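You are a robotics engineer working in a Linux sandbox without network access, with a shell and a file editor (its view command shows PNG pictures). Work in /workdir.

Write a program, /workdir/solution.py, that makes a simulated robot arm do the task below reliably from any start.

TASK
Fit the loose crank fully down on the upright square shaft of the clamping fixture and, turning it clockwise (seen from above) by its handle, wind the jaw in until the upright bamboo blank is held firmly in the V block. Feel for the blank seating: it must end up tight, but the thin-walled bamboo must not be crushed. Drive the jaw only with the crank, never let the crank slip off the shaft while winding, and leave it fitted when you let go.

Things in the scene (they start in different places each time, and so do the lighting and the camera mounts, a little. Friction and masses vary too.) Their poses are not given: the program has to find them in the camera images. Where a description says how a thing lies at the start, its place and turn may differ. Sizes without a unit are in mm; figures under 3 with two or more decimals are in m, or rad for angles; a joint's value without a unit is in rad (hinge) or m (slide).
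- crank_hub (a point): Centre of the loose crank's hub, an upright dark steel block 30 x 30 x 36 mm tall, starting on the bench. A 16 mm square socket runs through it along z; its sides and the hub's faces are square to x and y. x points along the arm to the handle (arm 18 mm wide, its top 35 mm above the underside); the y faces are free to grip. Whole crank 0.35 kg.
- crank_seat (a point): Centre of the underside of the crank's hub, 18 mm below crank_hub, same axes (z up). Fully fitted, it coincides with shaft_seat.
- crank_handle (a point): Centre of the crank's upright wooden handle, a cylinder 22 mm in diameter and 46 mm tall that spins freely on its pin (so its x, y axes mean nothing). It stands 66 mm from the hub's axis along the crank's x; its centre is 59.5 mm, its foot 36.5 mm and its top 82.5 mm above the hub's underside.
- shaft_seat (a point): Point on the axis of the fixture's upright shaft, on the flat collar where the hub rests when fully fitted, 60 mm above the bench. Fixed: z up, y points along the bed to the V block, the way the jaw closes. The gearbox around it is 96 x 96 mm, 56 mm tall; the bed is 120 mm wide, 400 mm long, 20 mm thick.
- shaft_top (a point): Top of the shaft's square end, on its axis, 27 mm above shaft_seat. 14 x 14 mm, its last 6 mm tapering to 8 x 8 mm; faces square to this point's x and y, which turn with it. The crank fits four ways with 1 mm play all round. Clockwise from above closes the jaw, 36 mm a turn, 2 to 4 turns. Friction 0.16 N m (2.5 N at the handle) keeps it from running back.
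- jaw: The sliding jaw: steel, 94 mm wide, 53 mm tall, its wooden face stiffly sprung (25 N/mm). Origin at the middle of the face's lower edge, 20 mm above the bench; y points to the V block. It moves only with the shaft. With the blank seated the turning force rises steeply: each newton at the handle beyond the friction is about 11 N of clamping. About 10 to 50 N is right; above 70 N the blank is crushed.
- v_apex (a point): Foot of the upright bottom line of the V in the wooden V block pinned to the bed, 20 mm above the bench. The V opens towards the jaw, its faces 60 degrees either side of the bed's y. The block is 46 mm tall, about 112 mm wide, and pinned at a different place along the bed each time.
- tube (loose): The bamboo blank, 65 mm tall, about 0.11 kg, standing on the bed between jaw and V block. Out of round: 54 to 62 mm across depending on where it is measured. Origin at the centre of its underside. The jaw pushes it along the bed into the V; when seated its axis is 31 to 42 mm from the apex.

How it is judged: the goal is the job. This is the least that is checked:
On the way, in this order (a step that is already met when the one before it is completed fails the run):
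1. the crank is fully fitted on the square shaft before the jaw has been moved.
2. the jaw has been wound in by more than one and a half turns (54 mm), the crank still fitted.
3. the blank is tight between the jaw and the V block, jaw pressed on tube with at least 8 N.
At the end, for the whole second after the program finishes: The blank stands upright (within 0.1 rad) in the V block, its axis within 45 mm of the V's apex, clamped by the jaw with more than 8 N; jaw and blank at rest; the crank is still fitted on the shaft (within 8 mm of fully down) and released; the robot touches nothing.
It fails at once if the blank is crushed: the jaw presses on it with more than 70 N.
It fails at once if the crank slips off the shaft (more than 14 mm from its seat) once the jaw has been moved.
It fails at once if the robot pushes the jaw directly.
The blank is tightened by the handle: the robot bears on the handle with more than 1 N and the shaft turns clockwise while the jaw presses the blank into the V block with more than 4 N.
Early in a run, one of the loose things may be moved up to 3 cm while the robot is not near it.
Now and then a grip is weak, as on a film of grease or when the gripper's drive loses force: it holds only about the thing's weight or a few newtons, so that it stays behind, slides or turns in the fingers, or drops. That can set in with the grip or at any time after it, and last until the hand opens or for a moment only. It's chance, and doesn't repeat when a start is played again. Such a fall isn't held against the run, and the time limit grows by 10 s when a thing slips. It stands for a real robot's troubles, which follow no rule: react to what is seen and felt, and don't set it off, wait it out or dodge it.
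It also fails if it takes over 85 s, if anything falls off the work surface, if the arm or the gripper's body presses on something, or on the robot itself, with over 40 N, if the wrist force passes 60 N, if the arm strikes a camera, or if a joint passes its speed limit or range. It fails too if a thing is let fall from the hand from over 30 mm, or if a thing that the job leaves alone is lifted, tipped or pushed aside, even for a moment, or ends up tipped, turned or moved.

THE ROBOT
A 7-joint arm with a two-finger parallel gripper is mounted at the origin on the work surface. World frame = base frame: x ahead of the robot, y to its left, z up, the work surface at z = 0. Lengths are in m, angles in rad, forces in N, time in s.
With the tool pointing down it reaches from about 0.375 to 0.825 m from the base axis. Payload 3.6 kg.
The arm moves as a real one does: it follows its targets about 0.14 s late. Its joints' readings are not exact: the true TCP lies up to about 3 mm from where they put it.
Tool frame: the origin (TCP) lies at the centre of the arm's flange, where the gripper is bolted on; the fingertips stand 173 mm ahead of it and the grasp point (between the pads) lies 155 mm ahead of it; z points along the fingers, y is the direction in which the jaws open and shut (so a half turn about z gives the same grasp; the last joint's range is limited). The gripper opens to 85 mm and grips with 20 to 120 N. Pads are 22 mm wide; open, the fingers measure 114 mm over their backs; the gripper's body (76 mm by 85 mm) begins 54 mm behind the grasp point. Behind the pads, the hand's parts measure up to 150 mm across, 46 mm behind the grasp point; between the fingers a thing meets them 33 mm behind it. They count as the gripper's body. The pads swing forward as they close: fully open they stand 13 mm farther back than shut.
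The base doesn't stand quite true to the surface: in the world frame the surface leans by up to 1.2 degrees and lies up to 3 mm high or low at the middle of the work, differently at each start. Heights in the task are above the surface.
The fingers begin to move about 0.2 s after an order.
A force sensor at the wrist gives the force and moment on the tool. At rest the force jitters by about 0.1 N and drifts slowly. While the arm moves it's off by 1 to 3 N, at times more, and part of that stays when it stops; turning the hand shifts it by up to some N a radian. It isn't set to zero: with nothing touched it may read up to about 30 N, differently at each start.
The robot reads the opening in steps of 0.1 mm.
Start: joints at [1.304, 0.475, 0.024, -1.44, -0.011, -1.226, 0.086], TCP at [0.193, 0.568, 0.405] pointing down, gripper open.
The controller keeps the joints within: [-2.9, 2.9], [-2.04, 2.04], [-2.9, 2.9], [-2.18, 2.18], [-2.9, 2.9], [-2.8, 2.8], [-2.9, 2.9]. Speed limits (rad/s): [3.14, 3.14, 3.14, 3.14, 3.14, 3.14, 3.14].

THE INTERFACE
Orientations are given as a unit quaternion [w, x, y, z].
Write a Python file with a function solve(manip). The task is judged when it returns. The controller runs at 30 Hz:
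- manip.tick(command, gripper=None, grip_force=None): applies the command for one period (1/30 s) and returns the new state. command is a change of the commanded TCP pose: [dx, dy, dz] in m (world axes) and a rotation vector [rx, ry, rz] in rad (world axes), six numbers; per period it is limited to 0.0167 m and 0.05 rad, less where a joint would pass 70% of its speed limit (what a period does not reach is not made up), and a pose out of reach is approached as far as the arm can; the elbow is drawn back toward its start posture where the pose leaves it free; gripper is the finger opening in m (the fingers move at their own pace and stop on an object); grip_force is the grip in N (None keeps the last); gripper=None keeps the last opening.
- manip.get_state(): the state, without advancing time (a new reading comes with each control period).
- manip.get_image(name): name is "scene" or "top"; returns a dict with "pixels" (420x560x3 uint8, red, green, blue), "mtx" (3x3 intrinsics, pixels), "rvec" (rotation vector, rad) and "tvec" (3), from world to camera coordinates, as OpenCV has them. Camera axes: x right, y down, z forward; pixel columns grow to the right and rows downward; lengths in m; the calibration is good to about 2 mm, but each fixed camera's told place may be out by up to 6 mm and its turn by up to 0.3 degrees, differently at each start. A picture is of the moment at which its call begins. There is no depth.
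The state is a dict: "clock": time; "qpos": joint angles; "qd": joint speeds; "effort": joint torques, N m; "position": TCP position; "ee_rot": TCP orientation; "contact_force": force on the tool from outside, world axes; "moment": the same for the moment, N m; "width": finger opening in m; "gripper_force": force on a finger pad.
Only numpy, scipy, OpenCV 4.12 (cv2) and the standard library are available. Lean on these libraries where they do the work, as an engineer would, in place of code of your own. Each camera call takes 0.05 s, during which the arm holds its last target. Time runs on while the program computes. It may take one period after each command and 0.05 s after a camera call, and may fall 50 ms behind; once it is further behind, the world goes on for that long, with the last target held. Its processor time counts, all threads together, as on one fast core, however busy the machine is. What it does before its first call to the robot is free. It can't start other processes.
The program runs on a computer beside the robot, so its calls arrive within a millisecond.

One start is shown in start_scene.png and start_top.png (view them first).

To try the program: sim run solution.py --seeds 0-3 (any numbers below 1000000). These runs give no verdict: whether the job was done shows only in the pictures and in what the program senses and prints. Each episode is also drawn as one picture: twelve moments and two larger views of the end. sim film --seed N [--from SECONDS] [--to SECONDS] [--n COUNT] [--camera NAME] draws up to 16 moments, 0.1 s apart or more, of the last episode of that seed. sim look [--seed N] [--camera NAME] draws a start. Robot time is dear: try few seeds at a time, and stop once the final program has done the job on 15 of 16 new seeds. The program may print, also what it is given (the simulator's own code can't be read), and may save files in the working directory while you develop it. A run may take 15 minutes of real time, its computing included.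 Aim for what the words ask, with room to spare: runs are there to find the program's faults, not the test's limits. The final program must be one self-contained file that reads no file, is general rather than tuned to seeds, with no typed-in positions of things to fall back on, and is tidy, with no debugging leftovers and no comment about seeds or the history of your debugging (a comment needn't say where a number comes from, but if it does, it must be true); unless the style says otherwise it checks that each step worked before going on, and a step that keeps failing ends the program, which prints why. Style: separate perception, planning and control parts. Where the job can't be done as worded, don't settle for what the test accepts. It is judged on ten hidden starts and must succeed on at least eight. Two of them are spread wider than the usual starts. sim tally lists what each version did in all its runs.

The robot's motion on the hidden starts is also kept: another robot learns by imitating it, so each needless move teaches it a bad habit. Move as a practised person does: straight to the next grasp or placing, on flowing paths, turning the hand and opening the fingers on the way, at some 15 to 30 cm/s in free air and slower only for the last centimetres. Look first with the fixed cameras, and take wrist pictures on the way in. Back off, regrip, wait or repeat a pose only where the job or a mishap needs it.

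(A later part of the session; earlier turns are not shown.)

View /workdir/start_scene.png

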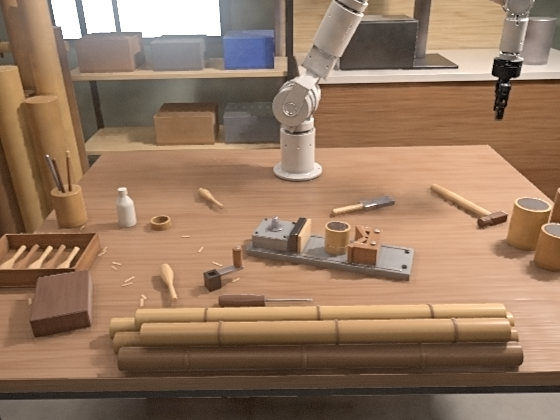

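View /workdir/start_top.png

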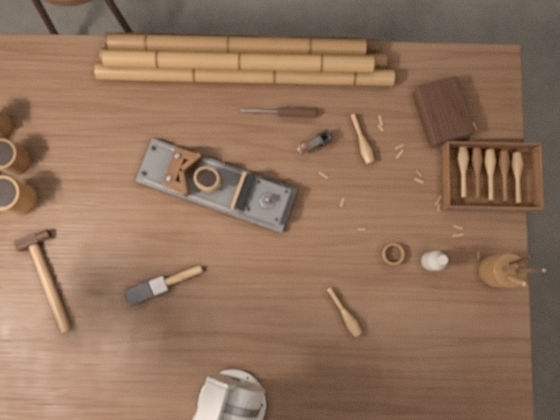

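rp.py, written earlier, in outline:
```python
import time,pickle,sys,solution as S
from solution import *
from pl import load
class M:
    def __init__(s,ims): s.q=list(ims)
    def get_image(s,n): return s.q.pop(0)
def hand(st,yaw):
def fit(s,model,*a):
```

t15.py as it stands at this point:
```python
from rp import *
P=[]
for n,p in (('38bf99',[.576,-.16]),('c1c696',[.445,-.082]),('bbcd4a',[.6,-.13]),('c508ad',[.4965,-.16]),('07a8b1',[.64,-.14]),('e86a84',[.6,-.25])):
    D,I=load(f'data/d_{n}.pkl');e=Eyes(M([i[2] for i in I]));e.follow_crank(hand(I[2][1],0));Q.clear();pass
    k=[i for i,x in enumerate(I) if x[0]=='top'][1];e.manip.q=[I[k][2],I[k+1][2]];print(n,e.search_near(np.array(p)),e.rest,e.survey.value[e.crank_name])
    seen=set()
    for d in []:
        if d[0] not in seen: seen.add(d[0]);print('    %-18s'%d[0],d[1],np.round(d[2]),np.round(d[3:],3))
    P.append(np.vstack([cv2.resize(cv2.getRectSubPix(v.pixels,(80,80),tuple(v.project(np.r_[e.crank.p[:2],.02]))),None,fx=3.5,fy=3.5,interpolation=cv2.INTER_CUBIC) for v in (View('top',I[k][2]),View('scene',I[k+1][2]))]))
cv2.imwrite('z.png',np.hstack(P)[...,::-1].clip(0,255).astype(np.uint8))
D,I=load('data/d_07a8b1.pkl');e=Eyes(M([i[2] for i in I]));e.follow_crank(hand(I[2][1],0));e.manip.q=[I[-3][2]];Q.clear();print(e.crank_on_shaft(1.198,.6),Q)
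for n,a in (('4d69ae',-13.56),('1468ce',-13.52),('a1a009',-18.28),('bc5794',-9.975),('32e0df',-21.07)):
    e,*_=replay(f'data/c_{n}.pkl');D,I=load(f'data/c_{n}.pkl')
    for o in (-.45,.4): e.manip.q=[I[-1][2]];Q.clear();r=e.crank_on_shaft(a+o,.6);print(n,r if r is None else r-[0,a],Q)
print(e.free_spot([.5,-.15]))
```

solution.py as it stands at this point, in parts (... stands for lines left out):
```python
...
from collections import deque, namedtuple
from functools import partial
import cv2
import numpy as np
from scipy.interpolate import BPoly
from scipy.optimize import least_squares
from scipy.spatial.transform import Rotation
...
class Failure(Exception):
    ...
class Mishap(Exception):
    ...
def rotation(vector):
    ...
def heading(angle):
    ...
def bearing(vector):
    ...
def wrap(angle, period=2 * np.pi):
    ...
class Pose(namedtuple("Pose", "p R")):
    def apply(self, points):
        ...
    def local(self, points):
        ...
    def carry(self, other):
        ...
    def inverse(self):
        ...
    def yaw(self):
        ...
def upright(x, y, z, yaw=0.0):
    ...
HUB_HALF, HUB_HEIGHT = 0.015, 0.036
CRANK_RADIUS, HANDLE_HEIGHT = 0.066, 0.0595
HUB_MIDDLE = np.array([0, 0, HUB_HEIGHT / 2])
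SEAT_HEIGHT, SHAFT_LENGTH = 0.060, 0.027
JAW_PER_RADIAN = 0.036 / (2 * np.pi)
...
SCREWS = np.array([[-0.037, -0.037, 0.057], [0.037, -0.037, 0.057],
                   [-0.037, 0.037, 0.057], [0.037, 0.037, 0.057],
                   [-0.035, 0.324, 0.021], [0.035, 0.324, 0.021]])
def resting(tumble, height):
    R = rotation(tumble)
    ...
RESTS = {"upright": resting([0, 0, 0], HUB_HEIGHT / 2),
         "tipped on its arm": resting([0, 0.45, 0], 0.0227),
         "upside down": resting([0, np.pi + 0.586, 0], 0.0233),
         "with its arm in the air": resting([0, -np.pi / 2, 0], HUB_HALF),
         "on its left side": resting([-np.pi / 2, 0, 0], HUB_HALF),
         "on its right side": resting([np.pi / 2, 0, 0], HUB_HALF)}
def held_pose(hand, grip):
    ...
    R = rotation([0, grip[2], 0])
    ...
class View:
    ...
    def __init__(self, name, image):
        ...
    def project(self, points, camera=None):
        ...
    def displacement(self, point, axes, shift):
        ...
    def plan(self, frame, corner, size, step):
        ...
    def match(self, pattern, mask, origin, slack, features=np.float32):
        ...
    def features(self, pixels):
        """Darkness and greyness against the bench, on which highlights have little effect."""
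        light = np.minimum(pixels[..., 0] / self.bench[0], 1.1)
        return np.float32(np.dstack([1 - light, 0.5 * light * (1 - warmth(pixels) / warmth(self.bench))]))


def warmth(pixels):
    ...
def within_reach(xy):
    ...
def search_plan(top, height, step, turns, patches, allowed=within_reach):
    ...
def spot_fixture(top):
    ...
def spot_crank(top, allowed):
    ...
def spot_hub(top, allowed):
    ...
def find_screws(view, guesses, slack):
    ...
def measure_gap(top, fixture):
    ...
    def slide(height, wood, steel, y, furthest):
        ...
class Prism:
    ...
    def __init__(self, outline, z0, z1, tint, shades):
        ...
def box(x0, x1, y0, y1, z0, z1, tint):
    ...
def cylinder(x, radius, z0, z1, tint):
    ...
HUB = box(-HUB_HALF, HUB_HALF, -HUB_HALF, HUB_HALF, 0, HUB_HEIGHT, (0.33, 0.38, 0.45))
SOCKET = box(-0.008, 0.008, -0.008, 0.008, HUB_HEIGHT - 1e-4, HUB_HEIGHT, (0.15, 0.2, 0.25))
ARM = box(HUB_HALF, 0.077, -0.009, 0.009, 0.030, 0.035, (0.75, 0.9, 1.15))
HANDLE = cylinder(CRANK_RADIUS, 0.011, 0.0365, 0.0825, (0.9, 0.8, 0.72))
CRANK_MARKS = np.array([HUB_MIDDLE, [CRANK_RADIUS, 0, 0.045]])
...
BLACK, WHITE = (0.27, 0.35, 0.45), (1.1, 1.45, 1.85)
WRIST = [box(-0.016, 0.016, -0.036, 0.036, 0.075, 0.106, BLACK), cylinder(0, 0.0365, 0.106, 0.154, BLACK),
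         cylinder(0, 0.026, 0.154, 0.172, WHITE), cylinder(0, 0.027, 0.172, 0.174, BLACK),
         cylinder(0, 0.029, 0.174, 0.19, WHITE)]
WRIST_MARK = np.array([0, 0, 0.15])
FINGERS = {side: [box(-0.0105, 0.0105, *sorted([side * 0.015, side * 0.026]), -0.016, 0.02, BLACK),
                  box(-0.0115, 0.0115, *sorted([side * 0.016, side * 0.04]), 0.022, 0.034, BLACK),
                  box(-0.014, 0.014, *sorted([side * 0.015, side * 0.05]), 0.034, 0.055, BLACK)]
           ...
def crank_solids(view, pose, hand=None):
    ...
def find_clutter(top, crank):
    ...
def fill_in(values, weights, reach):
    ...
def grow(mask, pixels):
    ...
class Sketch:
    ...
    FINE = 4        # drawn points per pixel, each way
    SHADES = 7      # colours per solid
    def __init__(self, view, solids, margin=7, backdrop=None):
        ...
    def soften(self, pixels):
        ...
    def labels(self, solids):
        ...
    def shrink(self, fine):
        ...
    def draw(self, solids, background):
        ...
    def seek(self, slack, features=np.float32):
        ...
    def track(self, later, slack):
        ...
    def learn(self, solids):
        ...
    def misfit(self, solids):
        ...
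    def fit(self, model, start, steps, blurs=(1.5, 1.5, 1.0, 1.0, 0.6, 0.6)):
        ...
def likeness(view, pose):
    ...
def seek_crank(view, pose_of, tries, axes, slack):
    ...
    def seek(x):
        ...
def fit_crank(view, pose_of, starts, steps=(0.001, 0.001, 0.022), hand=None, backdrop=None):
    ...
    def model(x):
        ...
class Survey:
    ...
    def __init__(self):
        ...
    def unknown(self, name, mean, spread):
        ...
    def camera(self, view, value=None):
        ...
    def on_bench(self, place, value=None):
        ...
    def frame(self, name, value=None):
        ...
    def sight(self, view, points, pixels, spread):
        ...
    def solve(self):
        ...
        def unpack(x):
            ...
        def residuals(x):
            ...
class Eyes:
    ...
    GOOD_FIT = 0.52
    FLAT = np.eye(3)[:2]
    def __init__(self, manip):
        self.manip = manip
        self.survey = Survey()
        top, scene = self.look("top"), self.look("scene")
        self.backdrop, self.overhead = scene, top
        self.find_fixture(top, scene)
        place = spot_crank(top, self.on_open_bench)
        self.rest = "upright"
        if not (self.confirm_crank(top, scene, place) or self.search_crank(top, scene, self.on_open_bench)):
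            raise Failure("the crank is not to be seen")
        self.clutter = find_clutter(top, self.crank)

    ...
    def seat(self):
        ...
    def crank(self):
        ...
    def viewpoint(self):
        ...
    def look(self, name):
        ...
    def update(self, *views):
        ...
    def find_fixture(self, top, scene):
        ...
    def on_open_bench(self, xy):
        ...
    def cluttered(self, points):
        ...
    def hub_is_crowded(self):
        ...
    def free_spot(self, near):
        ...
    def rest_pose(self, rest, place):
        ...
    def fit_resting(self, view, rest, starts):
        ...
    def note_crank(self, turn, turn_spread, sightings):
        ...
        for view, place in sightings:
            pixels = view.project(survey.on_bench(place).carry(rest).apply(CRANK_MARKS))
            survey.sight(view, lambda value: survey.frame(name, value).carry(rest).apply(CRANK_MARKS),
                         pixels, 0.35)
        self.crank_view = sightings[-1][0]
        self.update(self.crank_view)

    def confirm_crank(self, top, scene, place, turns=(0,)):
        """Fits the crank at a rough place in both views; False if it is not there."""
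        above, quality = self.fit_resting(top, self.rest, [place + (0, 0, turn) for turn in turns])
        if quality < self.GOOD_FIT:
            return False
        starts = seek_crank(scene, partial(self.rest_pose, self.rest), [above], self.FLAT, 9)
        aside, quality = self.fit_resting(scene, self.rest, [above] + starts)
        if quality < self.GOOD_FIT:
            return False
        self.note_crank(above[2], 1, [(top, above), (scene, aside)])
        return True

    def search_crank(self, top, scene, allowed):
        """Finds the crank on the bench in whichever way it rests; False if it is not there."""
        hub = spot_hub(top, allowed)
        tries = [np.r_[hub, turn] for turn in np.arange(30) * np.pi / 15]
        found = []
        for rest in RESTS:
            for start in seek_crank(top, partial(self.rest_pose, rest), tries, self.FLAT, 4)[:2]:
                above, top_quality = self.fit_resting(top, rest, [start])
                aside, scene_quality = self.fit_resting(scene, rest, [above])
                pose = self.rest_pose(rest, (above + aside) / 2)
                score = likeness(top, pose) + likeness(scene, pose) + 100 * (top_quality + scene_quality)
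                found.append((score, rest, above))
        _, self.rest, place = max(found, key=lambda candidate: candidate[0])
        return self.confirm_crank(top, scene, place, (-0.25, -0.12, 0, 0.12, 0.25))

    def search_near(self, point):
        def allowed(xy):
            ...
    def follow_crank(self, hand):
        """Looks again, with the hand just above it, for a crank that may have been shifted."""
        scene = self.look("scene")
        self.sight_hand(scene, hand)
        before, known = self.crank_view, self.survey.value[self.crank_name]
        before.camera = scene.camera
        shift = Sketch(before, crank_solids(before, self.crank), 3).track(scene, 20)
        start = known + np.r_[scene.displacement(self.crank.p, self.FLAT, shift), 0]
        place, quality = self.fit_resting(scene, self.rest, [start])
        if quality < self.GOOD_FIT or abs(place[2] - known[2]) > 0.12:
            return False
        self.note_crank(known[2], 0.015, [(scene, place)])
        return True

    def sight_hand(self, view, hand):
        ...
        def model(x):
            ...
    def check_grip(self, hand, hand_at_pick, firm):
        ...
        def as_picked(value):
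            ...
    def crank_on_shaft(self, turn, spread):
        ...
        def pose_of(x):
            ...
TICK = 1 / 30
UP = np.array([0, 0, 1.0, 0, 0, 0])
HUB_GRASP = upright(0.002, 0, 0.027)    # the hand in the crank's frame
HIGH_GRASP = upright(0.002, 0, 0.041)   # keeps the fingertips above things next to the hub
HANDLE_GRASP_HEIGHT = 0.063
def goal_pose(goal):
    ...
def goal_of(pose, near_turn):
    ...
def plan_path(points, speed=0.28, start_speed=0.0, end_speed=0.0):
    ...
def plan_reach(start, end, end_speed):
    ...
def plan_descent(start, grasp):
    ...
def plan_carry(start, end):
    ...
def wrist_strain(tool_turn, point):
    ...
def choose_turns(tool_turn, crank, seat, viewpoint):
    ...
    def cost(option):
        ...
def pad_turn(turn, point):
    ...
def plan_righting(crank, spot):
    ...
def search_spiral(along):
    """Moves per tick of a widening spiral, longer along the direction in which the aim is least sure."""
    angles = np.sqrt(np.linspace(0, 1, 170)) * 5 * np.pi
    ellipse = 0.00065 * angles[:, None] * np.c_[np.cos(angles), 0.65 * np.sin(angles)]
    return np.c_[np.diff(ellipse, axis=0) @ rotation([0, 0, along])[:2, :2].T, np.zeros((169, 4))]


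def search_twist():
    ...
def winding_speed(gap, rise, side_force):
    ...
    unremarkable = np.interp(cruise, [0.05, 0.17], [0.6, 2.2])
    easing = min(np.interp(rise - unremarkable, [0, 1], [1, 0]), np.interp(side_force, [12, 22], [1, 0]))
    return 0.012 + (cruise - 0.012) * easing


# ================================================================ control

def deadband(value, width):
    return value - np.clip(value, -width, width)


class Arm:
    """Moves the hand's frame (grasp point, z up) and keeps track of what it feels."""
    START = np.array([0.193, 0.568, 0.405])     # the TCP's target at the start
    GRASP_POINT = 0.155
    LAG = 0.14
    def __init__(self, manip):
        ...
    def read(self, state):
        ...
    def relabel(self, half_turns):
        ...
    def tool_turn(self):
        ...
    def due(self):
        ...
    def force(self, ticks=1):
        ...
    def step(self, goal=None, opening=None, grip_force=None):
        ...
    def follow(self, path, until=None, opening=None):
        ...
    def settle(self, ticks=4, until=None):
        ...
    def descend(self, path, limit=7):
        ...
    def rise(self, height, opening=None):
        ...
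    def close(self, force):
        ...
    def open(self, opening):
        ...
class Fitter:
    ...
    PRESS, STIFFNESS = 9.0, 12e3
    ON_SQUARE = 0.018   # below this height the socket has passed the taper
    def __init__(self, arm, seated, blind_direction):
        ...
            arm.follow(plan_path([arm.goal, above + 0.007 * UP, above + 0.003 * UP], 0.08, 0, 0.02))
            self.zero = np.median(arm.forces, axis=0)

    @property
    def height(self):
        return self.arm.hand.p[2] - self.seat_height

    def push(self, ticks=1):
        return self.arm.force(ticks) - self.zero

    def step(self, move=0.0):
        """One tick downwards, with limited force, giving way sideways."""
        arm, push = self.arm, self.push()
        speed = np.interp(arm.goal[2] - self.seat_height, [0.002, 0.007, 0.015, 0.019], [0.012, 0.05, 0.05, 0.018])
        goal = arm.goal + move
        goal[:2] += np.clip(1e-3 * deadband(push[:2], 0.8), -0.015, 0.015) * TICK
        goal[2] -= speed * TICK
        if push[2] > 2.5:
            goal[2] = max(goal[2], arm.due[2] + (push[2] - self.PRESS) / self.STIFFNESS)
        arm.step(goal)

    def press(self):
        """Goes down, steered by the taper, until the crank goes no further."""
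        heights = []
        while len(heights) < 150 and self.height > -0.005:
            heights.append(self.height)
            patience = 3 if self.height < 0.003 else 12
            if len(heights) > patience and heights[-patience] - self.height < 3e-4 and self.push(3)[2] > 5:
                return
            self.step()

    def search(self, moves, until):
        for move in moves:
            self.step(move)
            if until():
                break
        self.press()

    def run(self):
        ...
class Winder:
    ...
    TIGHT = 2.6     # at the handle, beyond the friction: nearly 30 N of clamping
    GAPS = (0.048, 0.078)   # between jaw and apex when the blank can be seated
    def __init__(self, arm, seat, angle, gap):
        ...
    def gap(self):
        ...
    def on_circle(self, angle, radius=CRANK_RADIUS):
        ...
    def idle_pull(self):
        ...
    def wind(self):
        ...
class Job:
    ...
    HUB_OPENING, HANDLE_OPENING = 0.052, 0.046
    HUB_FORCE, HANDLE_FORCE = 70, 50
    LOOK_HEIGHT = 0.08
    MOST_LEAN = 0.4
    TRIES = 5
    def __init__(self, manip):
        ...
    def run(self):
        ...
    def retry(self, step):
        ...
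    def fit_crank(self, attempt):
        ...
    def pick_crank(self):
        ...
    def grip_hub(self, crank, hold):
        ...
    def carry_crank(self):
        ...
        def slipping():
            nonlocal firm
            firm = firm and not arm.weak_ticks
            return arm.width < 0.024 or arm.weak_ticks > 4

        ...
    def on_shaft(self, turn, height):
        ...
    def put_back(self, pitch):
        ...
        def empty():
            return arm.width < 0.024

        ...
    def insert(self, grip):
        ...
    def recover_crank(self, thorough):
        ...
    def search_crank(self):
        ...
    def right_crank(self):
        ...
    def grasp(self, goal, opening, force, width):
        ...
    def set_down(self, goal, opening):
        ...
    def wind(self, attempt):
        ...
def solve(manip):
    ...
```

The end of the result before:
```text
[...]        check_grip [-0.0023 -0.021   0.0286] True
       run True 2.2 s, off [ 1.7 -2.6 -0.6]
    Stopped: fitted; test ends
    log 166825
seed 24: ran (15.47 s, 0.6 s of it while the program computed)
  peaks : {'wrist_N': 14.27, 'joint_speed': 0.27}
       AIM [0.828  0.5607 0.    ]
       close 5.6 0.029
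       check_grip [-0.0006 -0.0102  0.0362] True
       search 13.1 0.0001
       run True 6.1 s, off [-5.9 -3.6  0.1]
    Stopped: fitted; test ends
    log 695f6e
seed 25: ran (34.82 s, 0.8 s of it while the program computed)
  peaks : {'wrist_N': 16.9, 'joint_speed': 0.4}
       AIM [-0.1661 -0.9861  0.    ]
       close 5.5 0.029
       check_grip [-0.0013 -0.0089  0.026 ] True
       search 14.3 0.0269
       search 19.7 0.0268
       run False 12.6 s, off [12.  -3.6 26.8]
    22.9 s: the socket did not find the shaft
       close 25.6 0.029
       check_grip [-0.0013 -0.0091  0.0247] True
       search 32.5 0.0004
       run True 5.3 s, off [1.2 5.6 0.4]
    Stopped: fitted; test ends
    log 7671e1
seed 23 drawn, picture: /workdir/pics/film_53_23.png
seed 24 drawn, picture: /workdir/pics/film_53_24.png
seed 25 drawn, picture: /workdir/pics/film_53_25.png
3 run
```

```bash
cd /workdir; cp data/run_f72ebf.pkl data/f22.pkl; cat > t18.py <<'E'
from rp import *
rows=[]
for f in ('data/f22.pkl','data/b11.pkl'):
    T.clear();Q.clear();e,g,p,s0=replay(f);print(Q,g,e.seat.p-s0,e.survey.value['bench']);rows+=[np.hstack(T[-5:-1])]
D,I=load('data/d_38bf99.pkl');k=np.searchsorted(D['t'],14.5);print(np.arctan2(D['R'][k,1,0],D['R'][k,0,0])%np.pi+np.pi)
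e=Eyes(M([i[2] for i in I]));e.follow_crank(hand(I[2][1],0));k=[i for i,x in enumerate(I) if x[0]=='top'][1];e.manip.q=[I[k][2],I[k+1][2]];e.search_near(np.array([.576,-.16]));print(Q[-7:])
rows.append(np.hstack([T[-7],T[-5],T[-3],T[-1]]))
cv2.imwrite('z.png',cv2.resize(np.vstack(rows),None,fx=1.2,fy=1.2)[...,::-1].clip(0,255).astype(np.uint8))
E
OMP_NUM_THREADS=1 OPENBLAS_NUM_THREADS=1 python3 t18.py
```

View /workdir/z.png

```text
[73, 73, 73, 85, 77, 77, 71, 65] [-0.0013 -0.0063  0.0073] [ 0.0004 -0.0009 -0.0004] [-0.0046 -0.0077 -0.0025]
[70, 76, 76, 73, 73, 74, 71, 63] [-0.0036 -0.0048  0.0684] [ 0.0045  0.0001 -0.0001] [-0.0049  0.0068 -0.0072]
5.058209477667299
[67, 65, 65, 65, 65, 74, 72]
```

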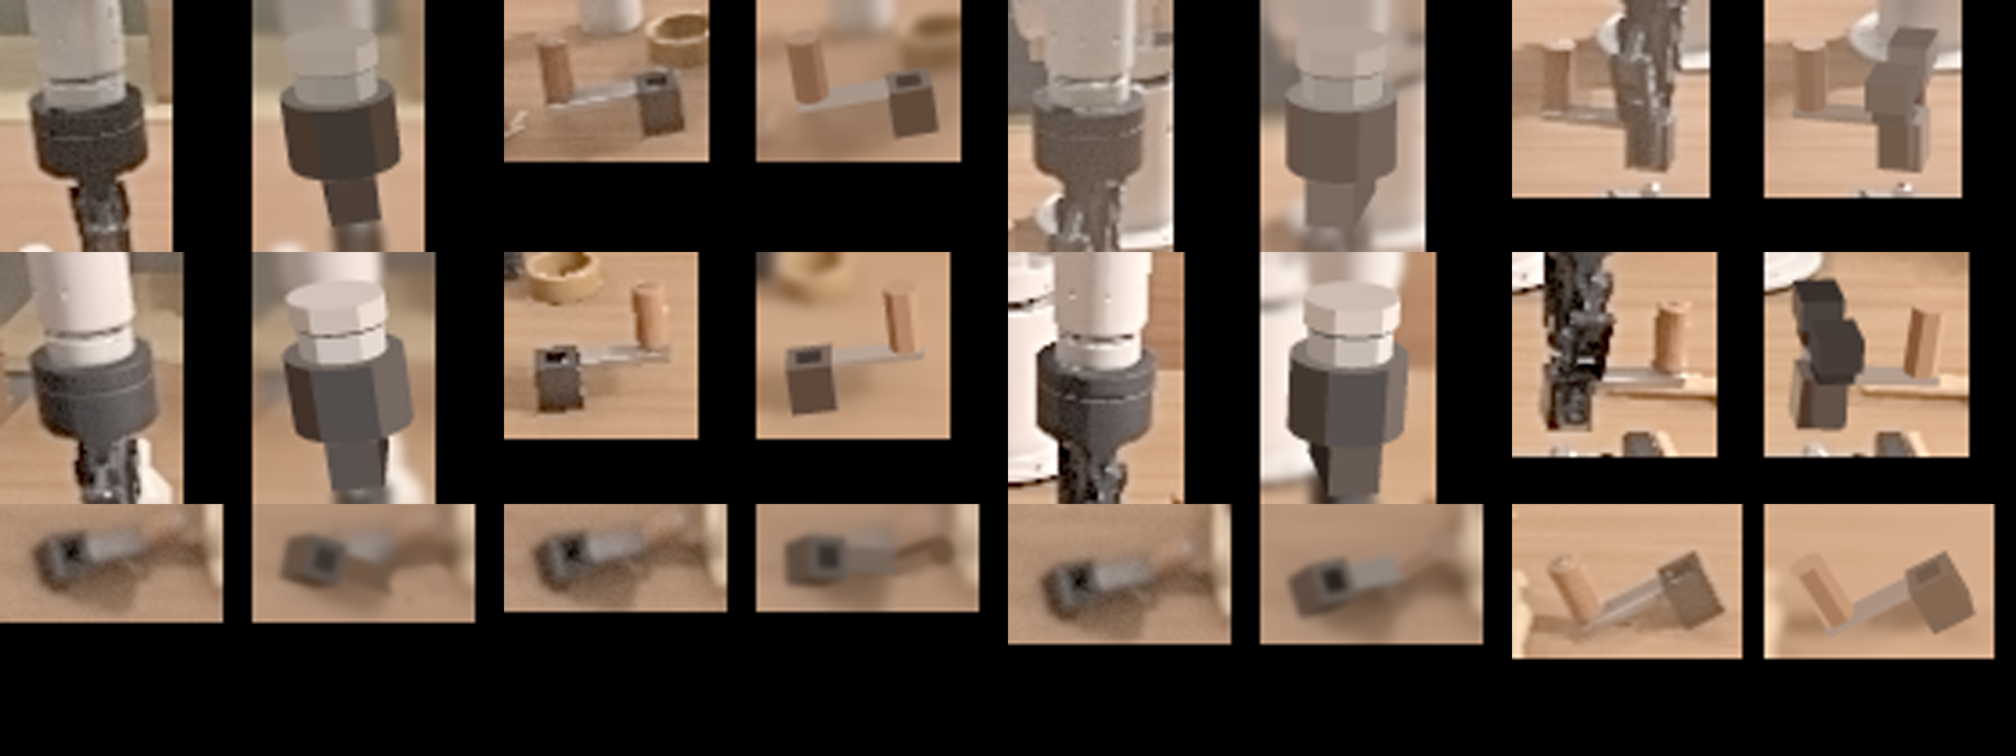

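```bash
cd /workdir; python3 - <<'E'
s=open('solution.py').read()
def R(a,b):
    global s
    assert s.count(a)==1,(s.count(a),a)
    s=s.replace(a,b)
R("0.5 * light * (1","0.9 * light * (1")
R("self.FLAT, 4)[:2]","self.FLAT, 4)[:3]")
R("place, (-0.25, -0.12, 0, 0.12, 0.25))","place)")
R("scene, place, turns=(0,))","scene, place)")
R("[place + (0, 0, turn) for turn in turns]","[place]")
R("0.65 * np.sin(angles)","0.75 * np.sin(angles)")
R('''    def step(self, move=0.0):
        """One tick downwards, with limited force, giving way sideways."""''','''    def step(self, move=0.0, drag=0.8):
        """One tick downwards, with limited force, giving way to sideways forces above the drag."""''')
R("deadband(push[:2], 0.8)","deadband(push[:2], drag)")
R('''            self.step(move)
            if until():
                break
''','''            if until() or not self.holding:
                break
            self.step(move, 4.0)
''')
R("while len(heights) < 150 and self.height > -0.005:","while len(heights) < 150 and self.height > -0.005 and self.holding:")
R('''    def push(self, ticks=1):''','''    @property
    def holding(self):
        return self.arm.width > EMPTY_HAND

    def push(self, ticks=1):''')
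s=s.replace("arm.width < 0.024","arm.width < EMPTY_HAND")
R('''def deadband(''','''EMPTY_HAND = 0.024      # fingers closer than this have lost the hub


def deadband(''')
open('solution.py','w').write(s)
E
export OMP_NUM_THREADS=1 OPENBLAS_NUM_THREADS=1; python3 t15.py; python3 rp.py | cut -c1-70
for s in $(seq 24 83); do f=$(sim look --seed $s --camera top | cut -d' ' -f2); mv $f looks/top_$s.png; done
cat > t19.py <<'E'
from rp import *
d=pickle.load(open('data/s3.pkl','rb'))['top'][0];ims=[]
sp=S.search_plan;sc=[]
def f(*a,**k): r=sp(*a,**k);sc.append(r[0]);return r
S.search_plan=f;out=[]
for s in range(84):
    im=dict(d,pixels=cv2.imread(f'looks/top_{s}.png')[...,::-1].copy());v=View('top',im)
    e=Eyes.__new__(Eyes);e.survey=Survey();e.survey.unknown('fixture',spot_fixture(v),[1,1,1]);fs=sc[-1]
    scr=find_screws(v,[e.survey.on_bench(e.survey.value['fixture']+(0,0,t)) for t in np.arange(-.08,.08,.008)],8)
    e.survey.sight(v,lambda x:e.survey.frame('fixture',x).apply(SCREWS),scr,.3);e.update(v)
    p=spot_crank(v,e.on_open_bench);x,q=e.fit_resting(v,'upright',[p]);F=e.survey.value['fixture']
    out.append([s,fs,np.isfinite(scr[:,0]).sum(),sc[-1],q,x[2]-p[2],measure_gap(v,e.survey.frame('fixture')),np.hypot(*F[:2]),wrap(F[2]),np.hypot(*x[:2]),x[1]])
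    u=v.project(np.r_[x[:2],.036]);t=cv2.resize(cv2.getRectSubPix(v.pixels,(80,80),tuple(u)),None,fx=1.6,fy=1.6)
    w=(v.project(upright(*x[:2],0,x[2]).apply([.066,0,.035]))-u)*1.6+64;cv2.line(t,(64,64),tuple(int(a) for a in w),(0,255,0));ims.append(t)
o=np.array(out);print(o.min(0));print(o.max(0));print(o[(o[:,2]<5)|(o[:,4]<.62)|(abs(o[:,5])>.15)])
cv2.imwrite('z.png',np.vstack([np.hstack(ims[i:i+12]) for i in range(0,84,12)])[...,::-1].clip(0,255).astype(np.uint8))
E
python3 t19.py
```

View /workdir/z.png

```text
38bf99 True tipped on its arm [ 0.578  -0.1733  4.7647]
c1c696 True on its right side [ 0.4288 -0.0841  4.7885]
bbcd4a True tipped on its arm [ 0.5986 -0.1355  4.7752]
c508ad True on its right side [ 0.4796 -0.1621  5.304 ]
07a8b1 True upside down [ 0.6437 -0.1388  2.3138]
e86a84 True tipped on its arm [ 0.5702 -0.2157  1.6063]
[-0.0008  1.2876] [56, 50, 49, 66, 66]
4d69ae [-0.0008  0.0772] [73, 73, 73, 72, 67]
4d69ae [-0.0009  0.0775] [73, 73, 74, 72, 66]
1468ce [-0.0012 -0.0051] [79, 79, 79, 79, 72]
1468ce [-0.0012 -0.0048] [79, 79, 79, 79, 73]
a1a009 [-0.0008  0.0385] [83, 82, 84, 82, 69]
a1a009 [-0.0008  0.0372] [83, 83, 84, 70, 63]
bc5794 [-0.0019  0.0032] [76, 76, 75, 65, 66]
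bc5794 [-0.0019  0.0033] [76, 76, 75, 76, 72]
32e0df [-0.0022  0.0004] [80, 73, 80, 80, 75]
32e0df [-0.0022 -0.0002] [80, 80, 73, 73, 73]
[ 0.635  -0.085  -0.0009]
0 [64, 81, 81, 68, 81, 73, 65, 65] [-0.0042 -0.0124  0.0977] [-1.2  0.
1 [68, 72, 72, 82, 72, 80, 63, 63] [-0.0072 -0.0087 -0.0354] [0.7 2.1 
2 [66, 75, 75, 61, 75, 71, 74, 74] [-0.0068 -0.0103  0.0343] [-1.1  0.
3 [73, 80, 80, 62, 78, 69, 72, 72] [ 0.0015 -0.0083 -0.0489] [-1.2  1.
4 [71, 74, 74, 66, 76, 69, 69, 69] [-0.0034 -0.0087  0.0257] [ 0.2  0.
5 [74, 68, 67, 72, 67] None None None
6 [77, 80, 80, 77, 80, 79, 74, 74] [ 0.003  -0.0108  0.0265] [ 4.2  1.
7 [73, 78, 78, 72, 78, 69, 68, 68] [ 0.001  -0.0105  0.0177] [ 1.1 -1.
8 [68, 80, 80, 65, 80, 66, 65, 59] [ 0.0009 -0.0081 -0.2722] [-1.2  2.
9 [78, 82, 82, 68, 75, 65, 72, 72] [ 0.0023 -0.0097  0.0177] [ 3.1 -2.
10 [70, 76, 76, 72, 70, 76, 78, 78] [-0.008  -0.0109  0.0219] [ 4.5  0
11 [70, 76, 76, 73, 73, 74, 71, 71] [-0.0036 -0.0048  0.0684] [-1.7 -1
12 [71, 79, 79, 71, 78, 76, 67, 67] [-0.005  -0.0082  0.0227] [ 0.9  0
13 [74, 75, 75, 71, 78, 67, 72, 72] [-0.0016 -0.0116  0.0468] [-3.8  0
[ 0.      1.4239  2.      1.3093  0.5947 -0.2078  0.132   0.4105 -0.5225  0.4372 -0.4525]
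[83.      1.6698  6.      2.1682  0.7999  0.1656  0.176   0.6442  0.6536  0.6914 -0.0659]
[[ 5.      1.6089  4.      2.0838  0.7483  0.0079  0.147   0.4562  0.017   0.4551 -0.1643]
 [11.      1.5977  4.      1.9199  0.6938  0.0115  0.168   0.5056  0.1345  0.6817 -0.4434]
 [15.      1.583   4.      1.6743  0.7733 -0.0484  0.139   0.4926 -0.3774  0.5055 -0.2915]
 [19.      1.5251  4.      1.9443  0.7697 -0.0288  0.164   0.5401 -0.4993  0.643  -0.3101]
 [21.      1.5383  3.      1.8266  0.7734  0.0188  0.176   0.4364  0.0444  0.531  -0.2617]
 [22.      1.6698  4.      2.0925  0.7505  0.1092  0.174   0.461  -0.1983  0.6263 -0.405 ]
 [23.      1.5745  4.      2.151   0.7512  0.0205  0.166   0.6092 -0.0839  0.5526 -0.397 ]
 [33.      1.5758  3.      1.9827  0.7741 -0.0644  0.149   0.6048  0.0579  0.6221 -0.2807]
 [35.      1.5105  4.      1.7523  0.7012 -0.0336  0.133   0.4262 -0.2829  0.554  -0.3494]
 [36.      1.5727  2.      1.7566  0.682  -0.1547  0.156   0.4105 -0.4425  0.6377 -0.1353]
 [41.      1.4752  4.      1.7408  0.7394 -0.0658  0.147   0.6028  0.1795  0.4625 -0.2966]
 [42.      1.6012  5.      1.6491  0.7182  0.1656  0.173   0.5398  0.1101  0.6608 -0.3647]
 [43.      1.5598  6.      2.1215  0.7927 -0.1743  0.141   0.4569 -0.1833  0.5815 -0.3659]
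 [45.      1.5318  6.      2.0088  0.6818 -0.1985  0.165   0.6442  0.25    0.6882 -0.3813]
 [48.      1.6501  6.      1.9334  0.5947 -0.0375  0.168   0.4881 -0.0304  0.682  -0.2866]
 [50.      1.5494  4.      1.9476  0.665   0.0475  0.161   0.5126  0.5694  0.5739 -0.4354]
 [53.      1.5549  5.      1.8882  0.6421 -0.1843  0.16    0.4929  0.4415  0.4807 -0.2173]
 [54.      1.5238  6.      1.3093  0.6562 -0.2078  0.15    0.5563  0.1801  0.609  -0.4327]
 [59.      1.4239  4.      2.0482  0.598  -0.0148  0.146   0.524  -0.3018  0.5014 -0.3541]
 [60.      1.5989  2.      1.734   0.749  -0.0041  0.153   0.4793  0.4439  0.535  -0.2782]
 [63.      1.4749  4.      1.603   0.7485  0.0199  0.146   0.5708 -0.0294  0.4418 -0.2264]
 [64.      1.5359  4.      1.9938  0.7494 -0.0732  0.135   0.5976  0.1905  0.4898 -0.232 ]
 [65.      1.5447  3.      2.0212  0.6882 -0.0142  0.159   0.464  -0.1797  0.5059 -0.2536]
 [67.      1.5606  3.      1.8557  0.6208 -0.1394  0.15    0.6128  0.1316  0.6434 -0.3971]
 [69.      1.5654  5.      1.8055  0.6295  0.1607  0.165   0.5665 -0.0995  0.6207 -0.2869]
 [70.      1.6232  2.      1.6655  0.6814  0.0151  0.154   0.4584  0.4423  0.4577 -0.2368]
 [71.      1.46    4.      1.4514  0.6905 -0.0141  0.133   0.6213  0.3095  0.6619 -0.3366]
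 [72.      1.4963  6.      1.5831  0.7714 -0.1572  0.145   0.4967 -0.5225  0.6284 -0.2749]
 [74.      1.6375  4.      1.9787  0.7798  0.0837  0.154   0.4324  0.1988  0.6055 -0.1681]
 [76.      1.5507  2.      1.9436  0.7512 -0.0893  0.15    0.4957  0.4516  0.6056 -0.4318]
 [77.      1.6317  4.      2.1298  0.6983  0.1481  0.147   0.5601 -0.1446  0.4634 -0.2728]
 [78.      1.5578  4.      2.1682  0.7438 -0.033   0.157   0.492   0.044   0.5351 -0.2979]
 [83.      1.5675  3.      1.5822  0.7739  0.1035  0.142   0.4985  0.4889  0.571  -0.3052]]
```

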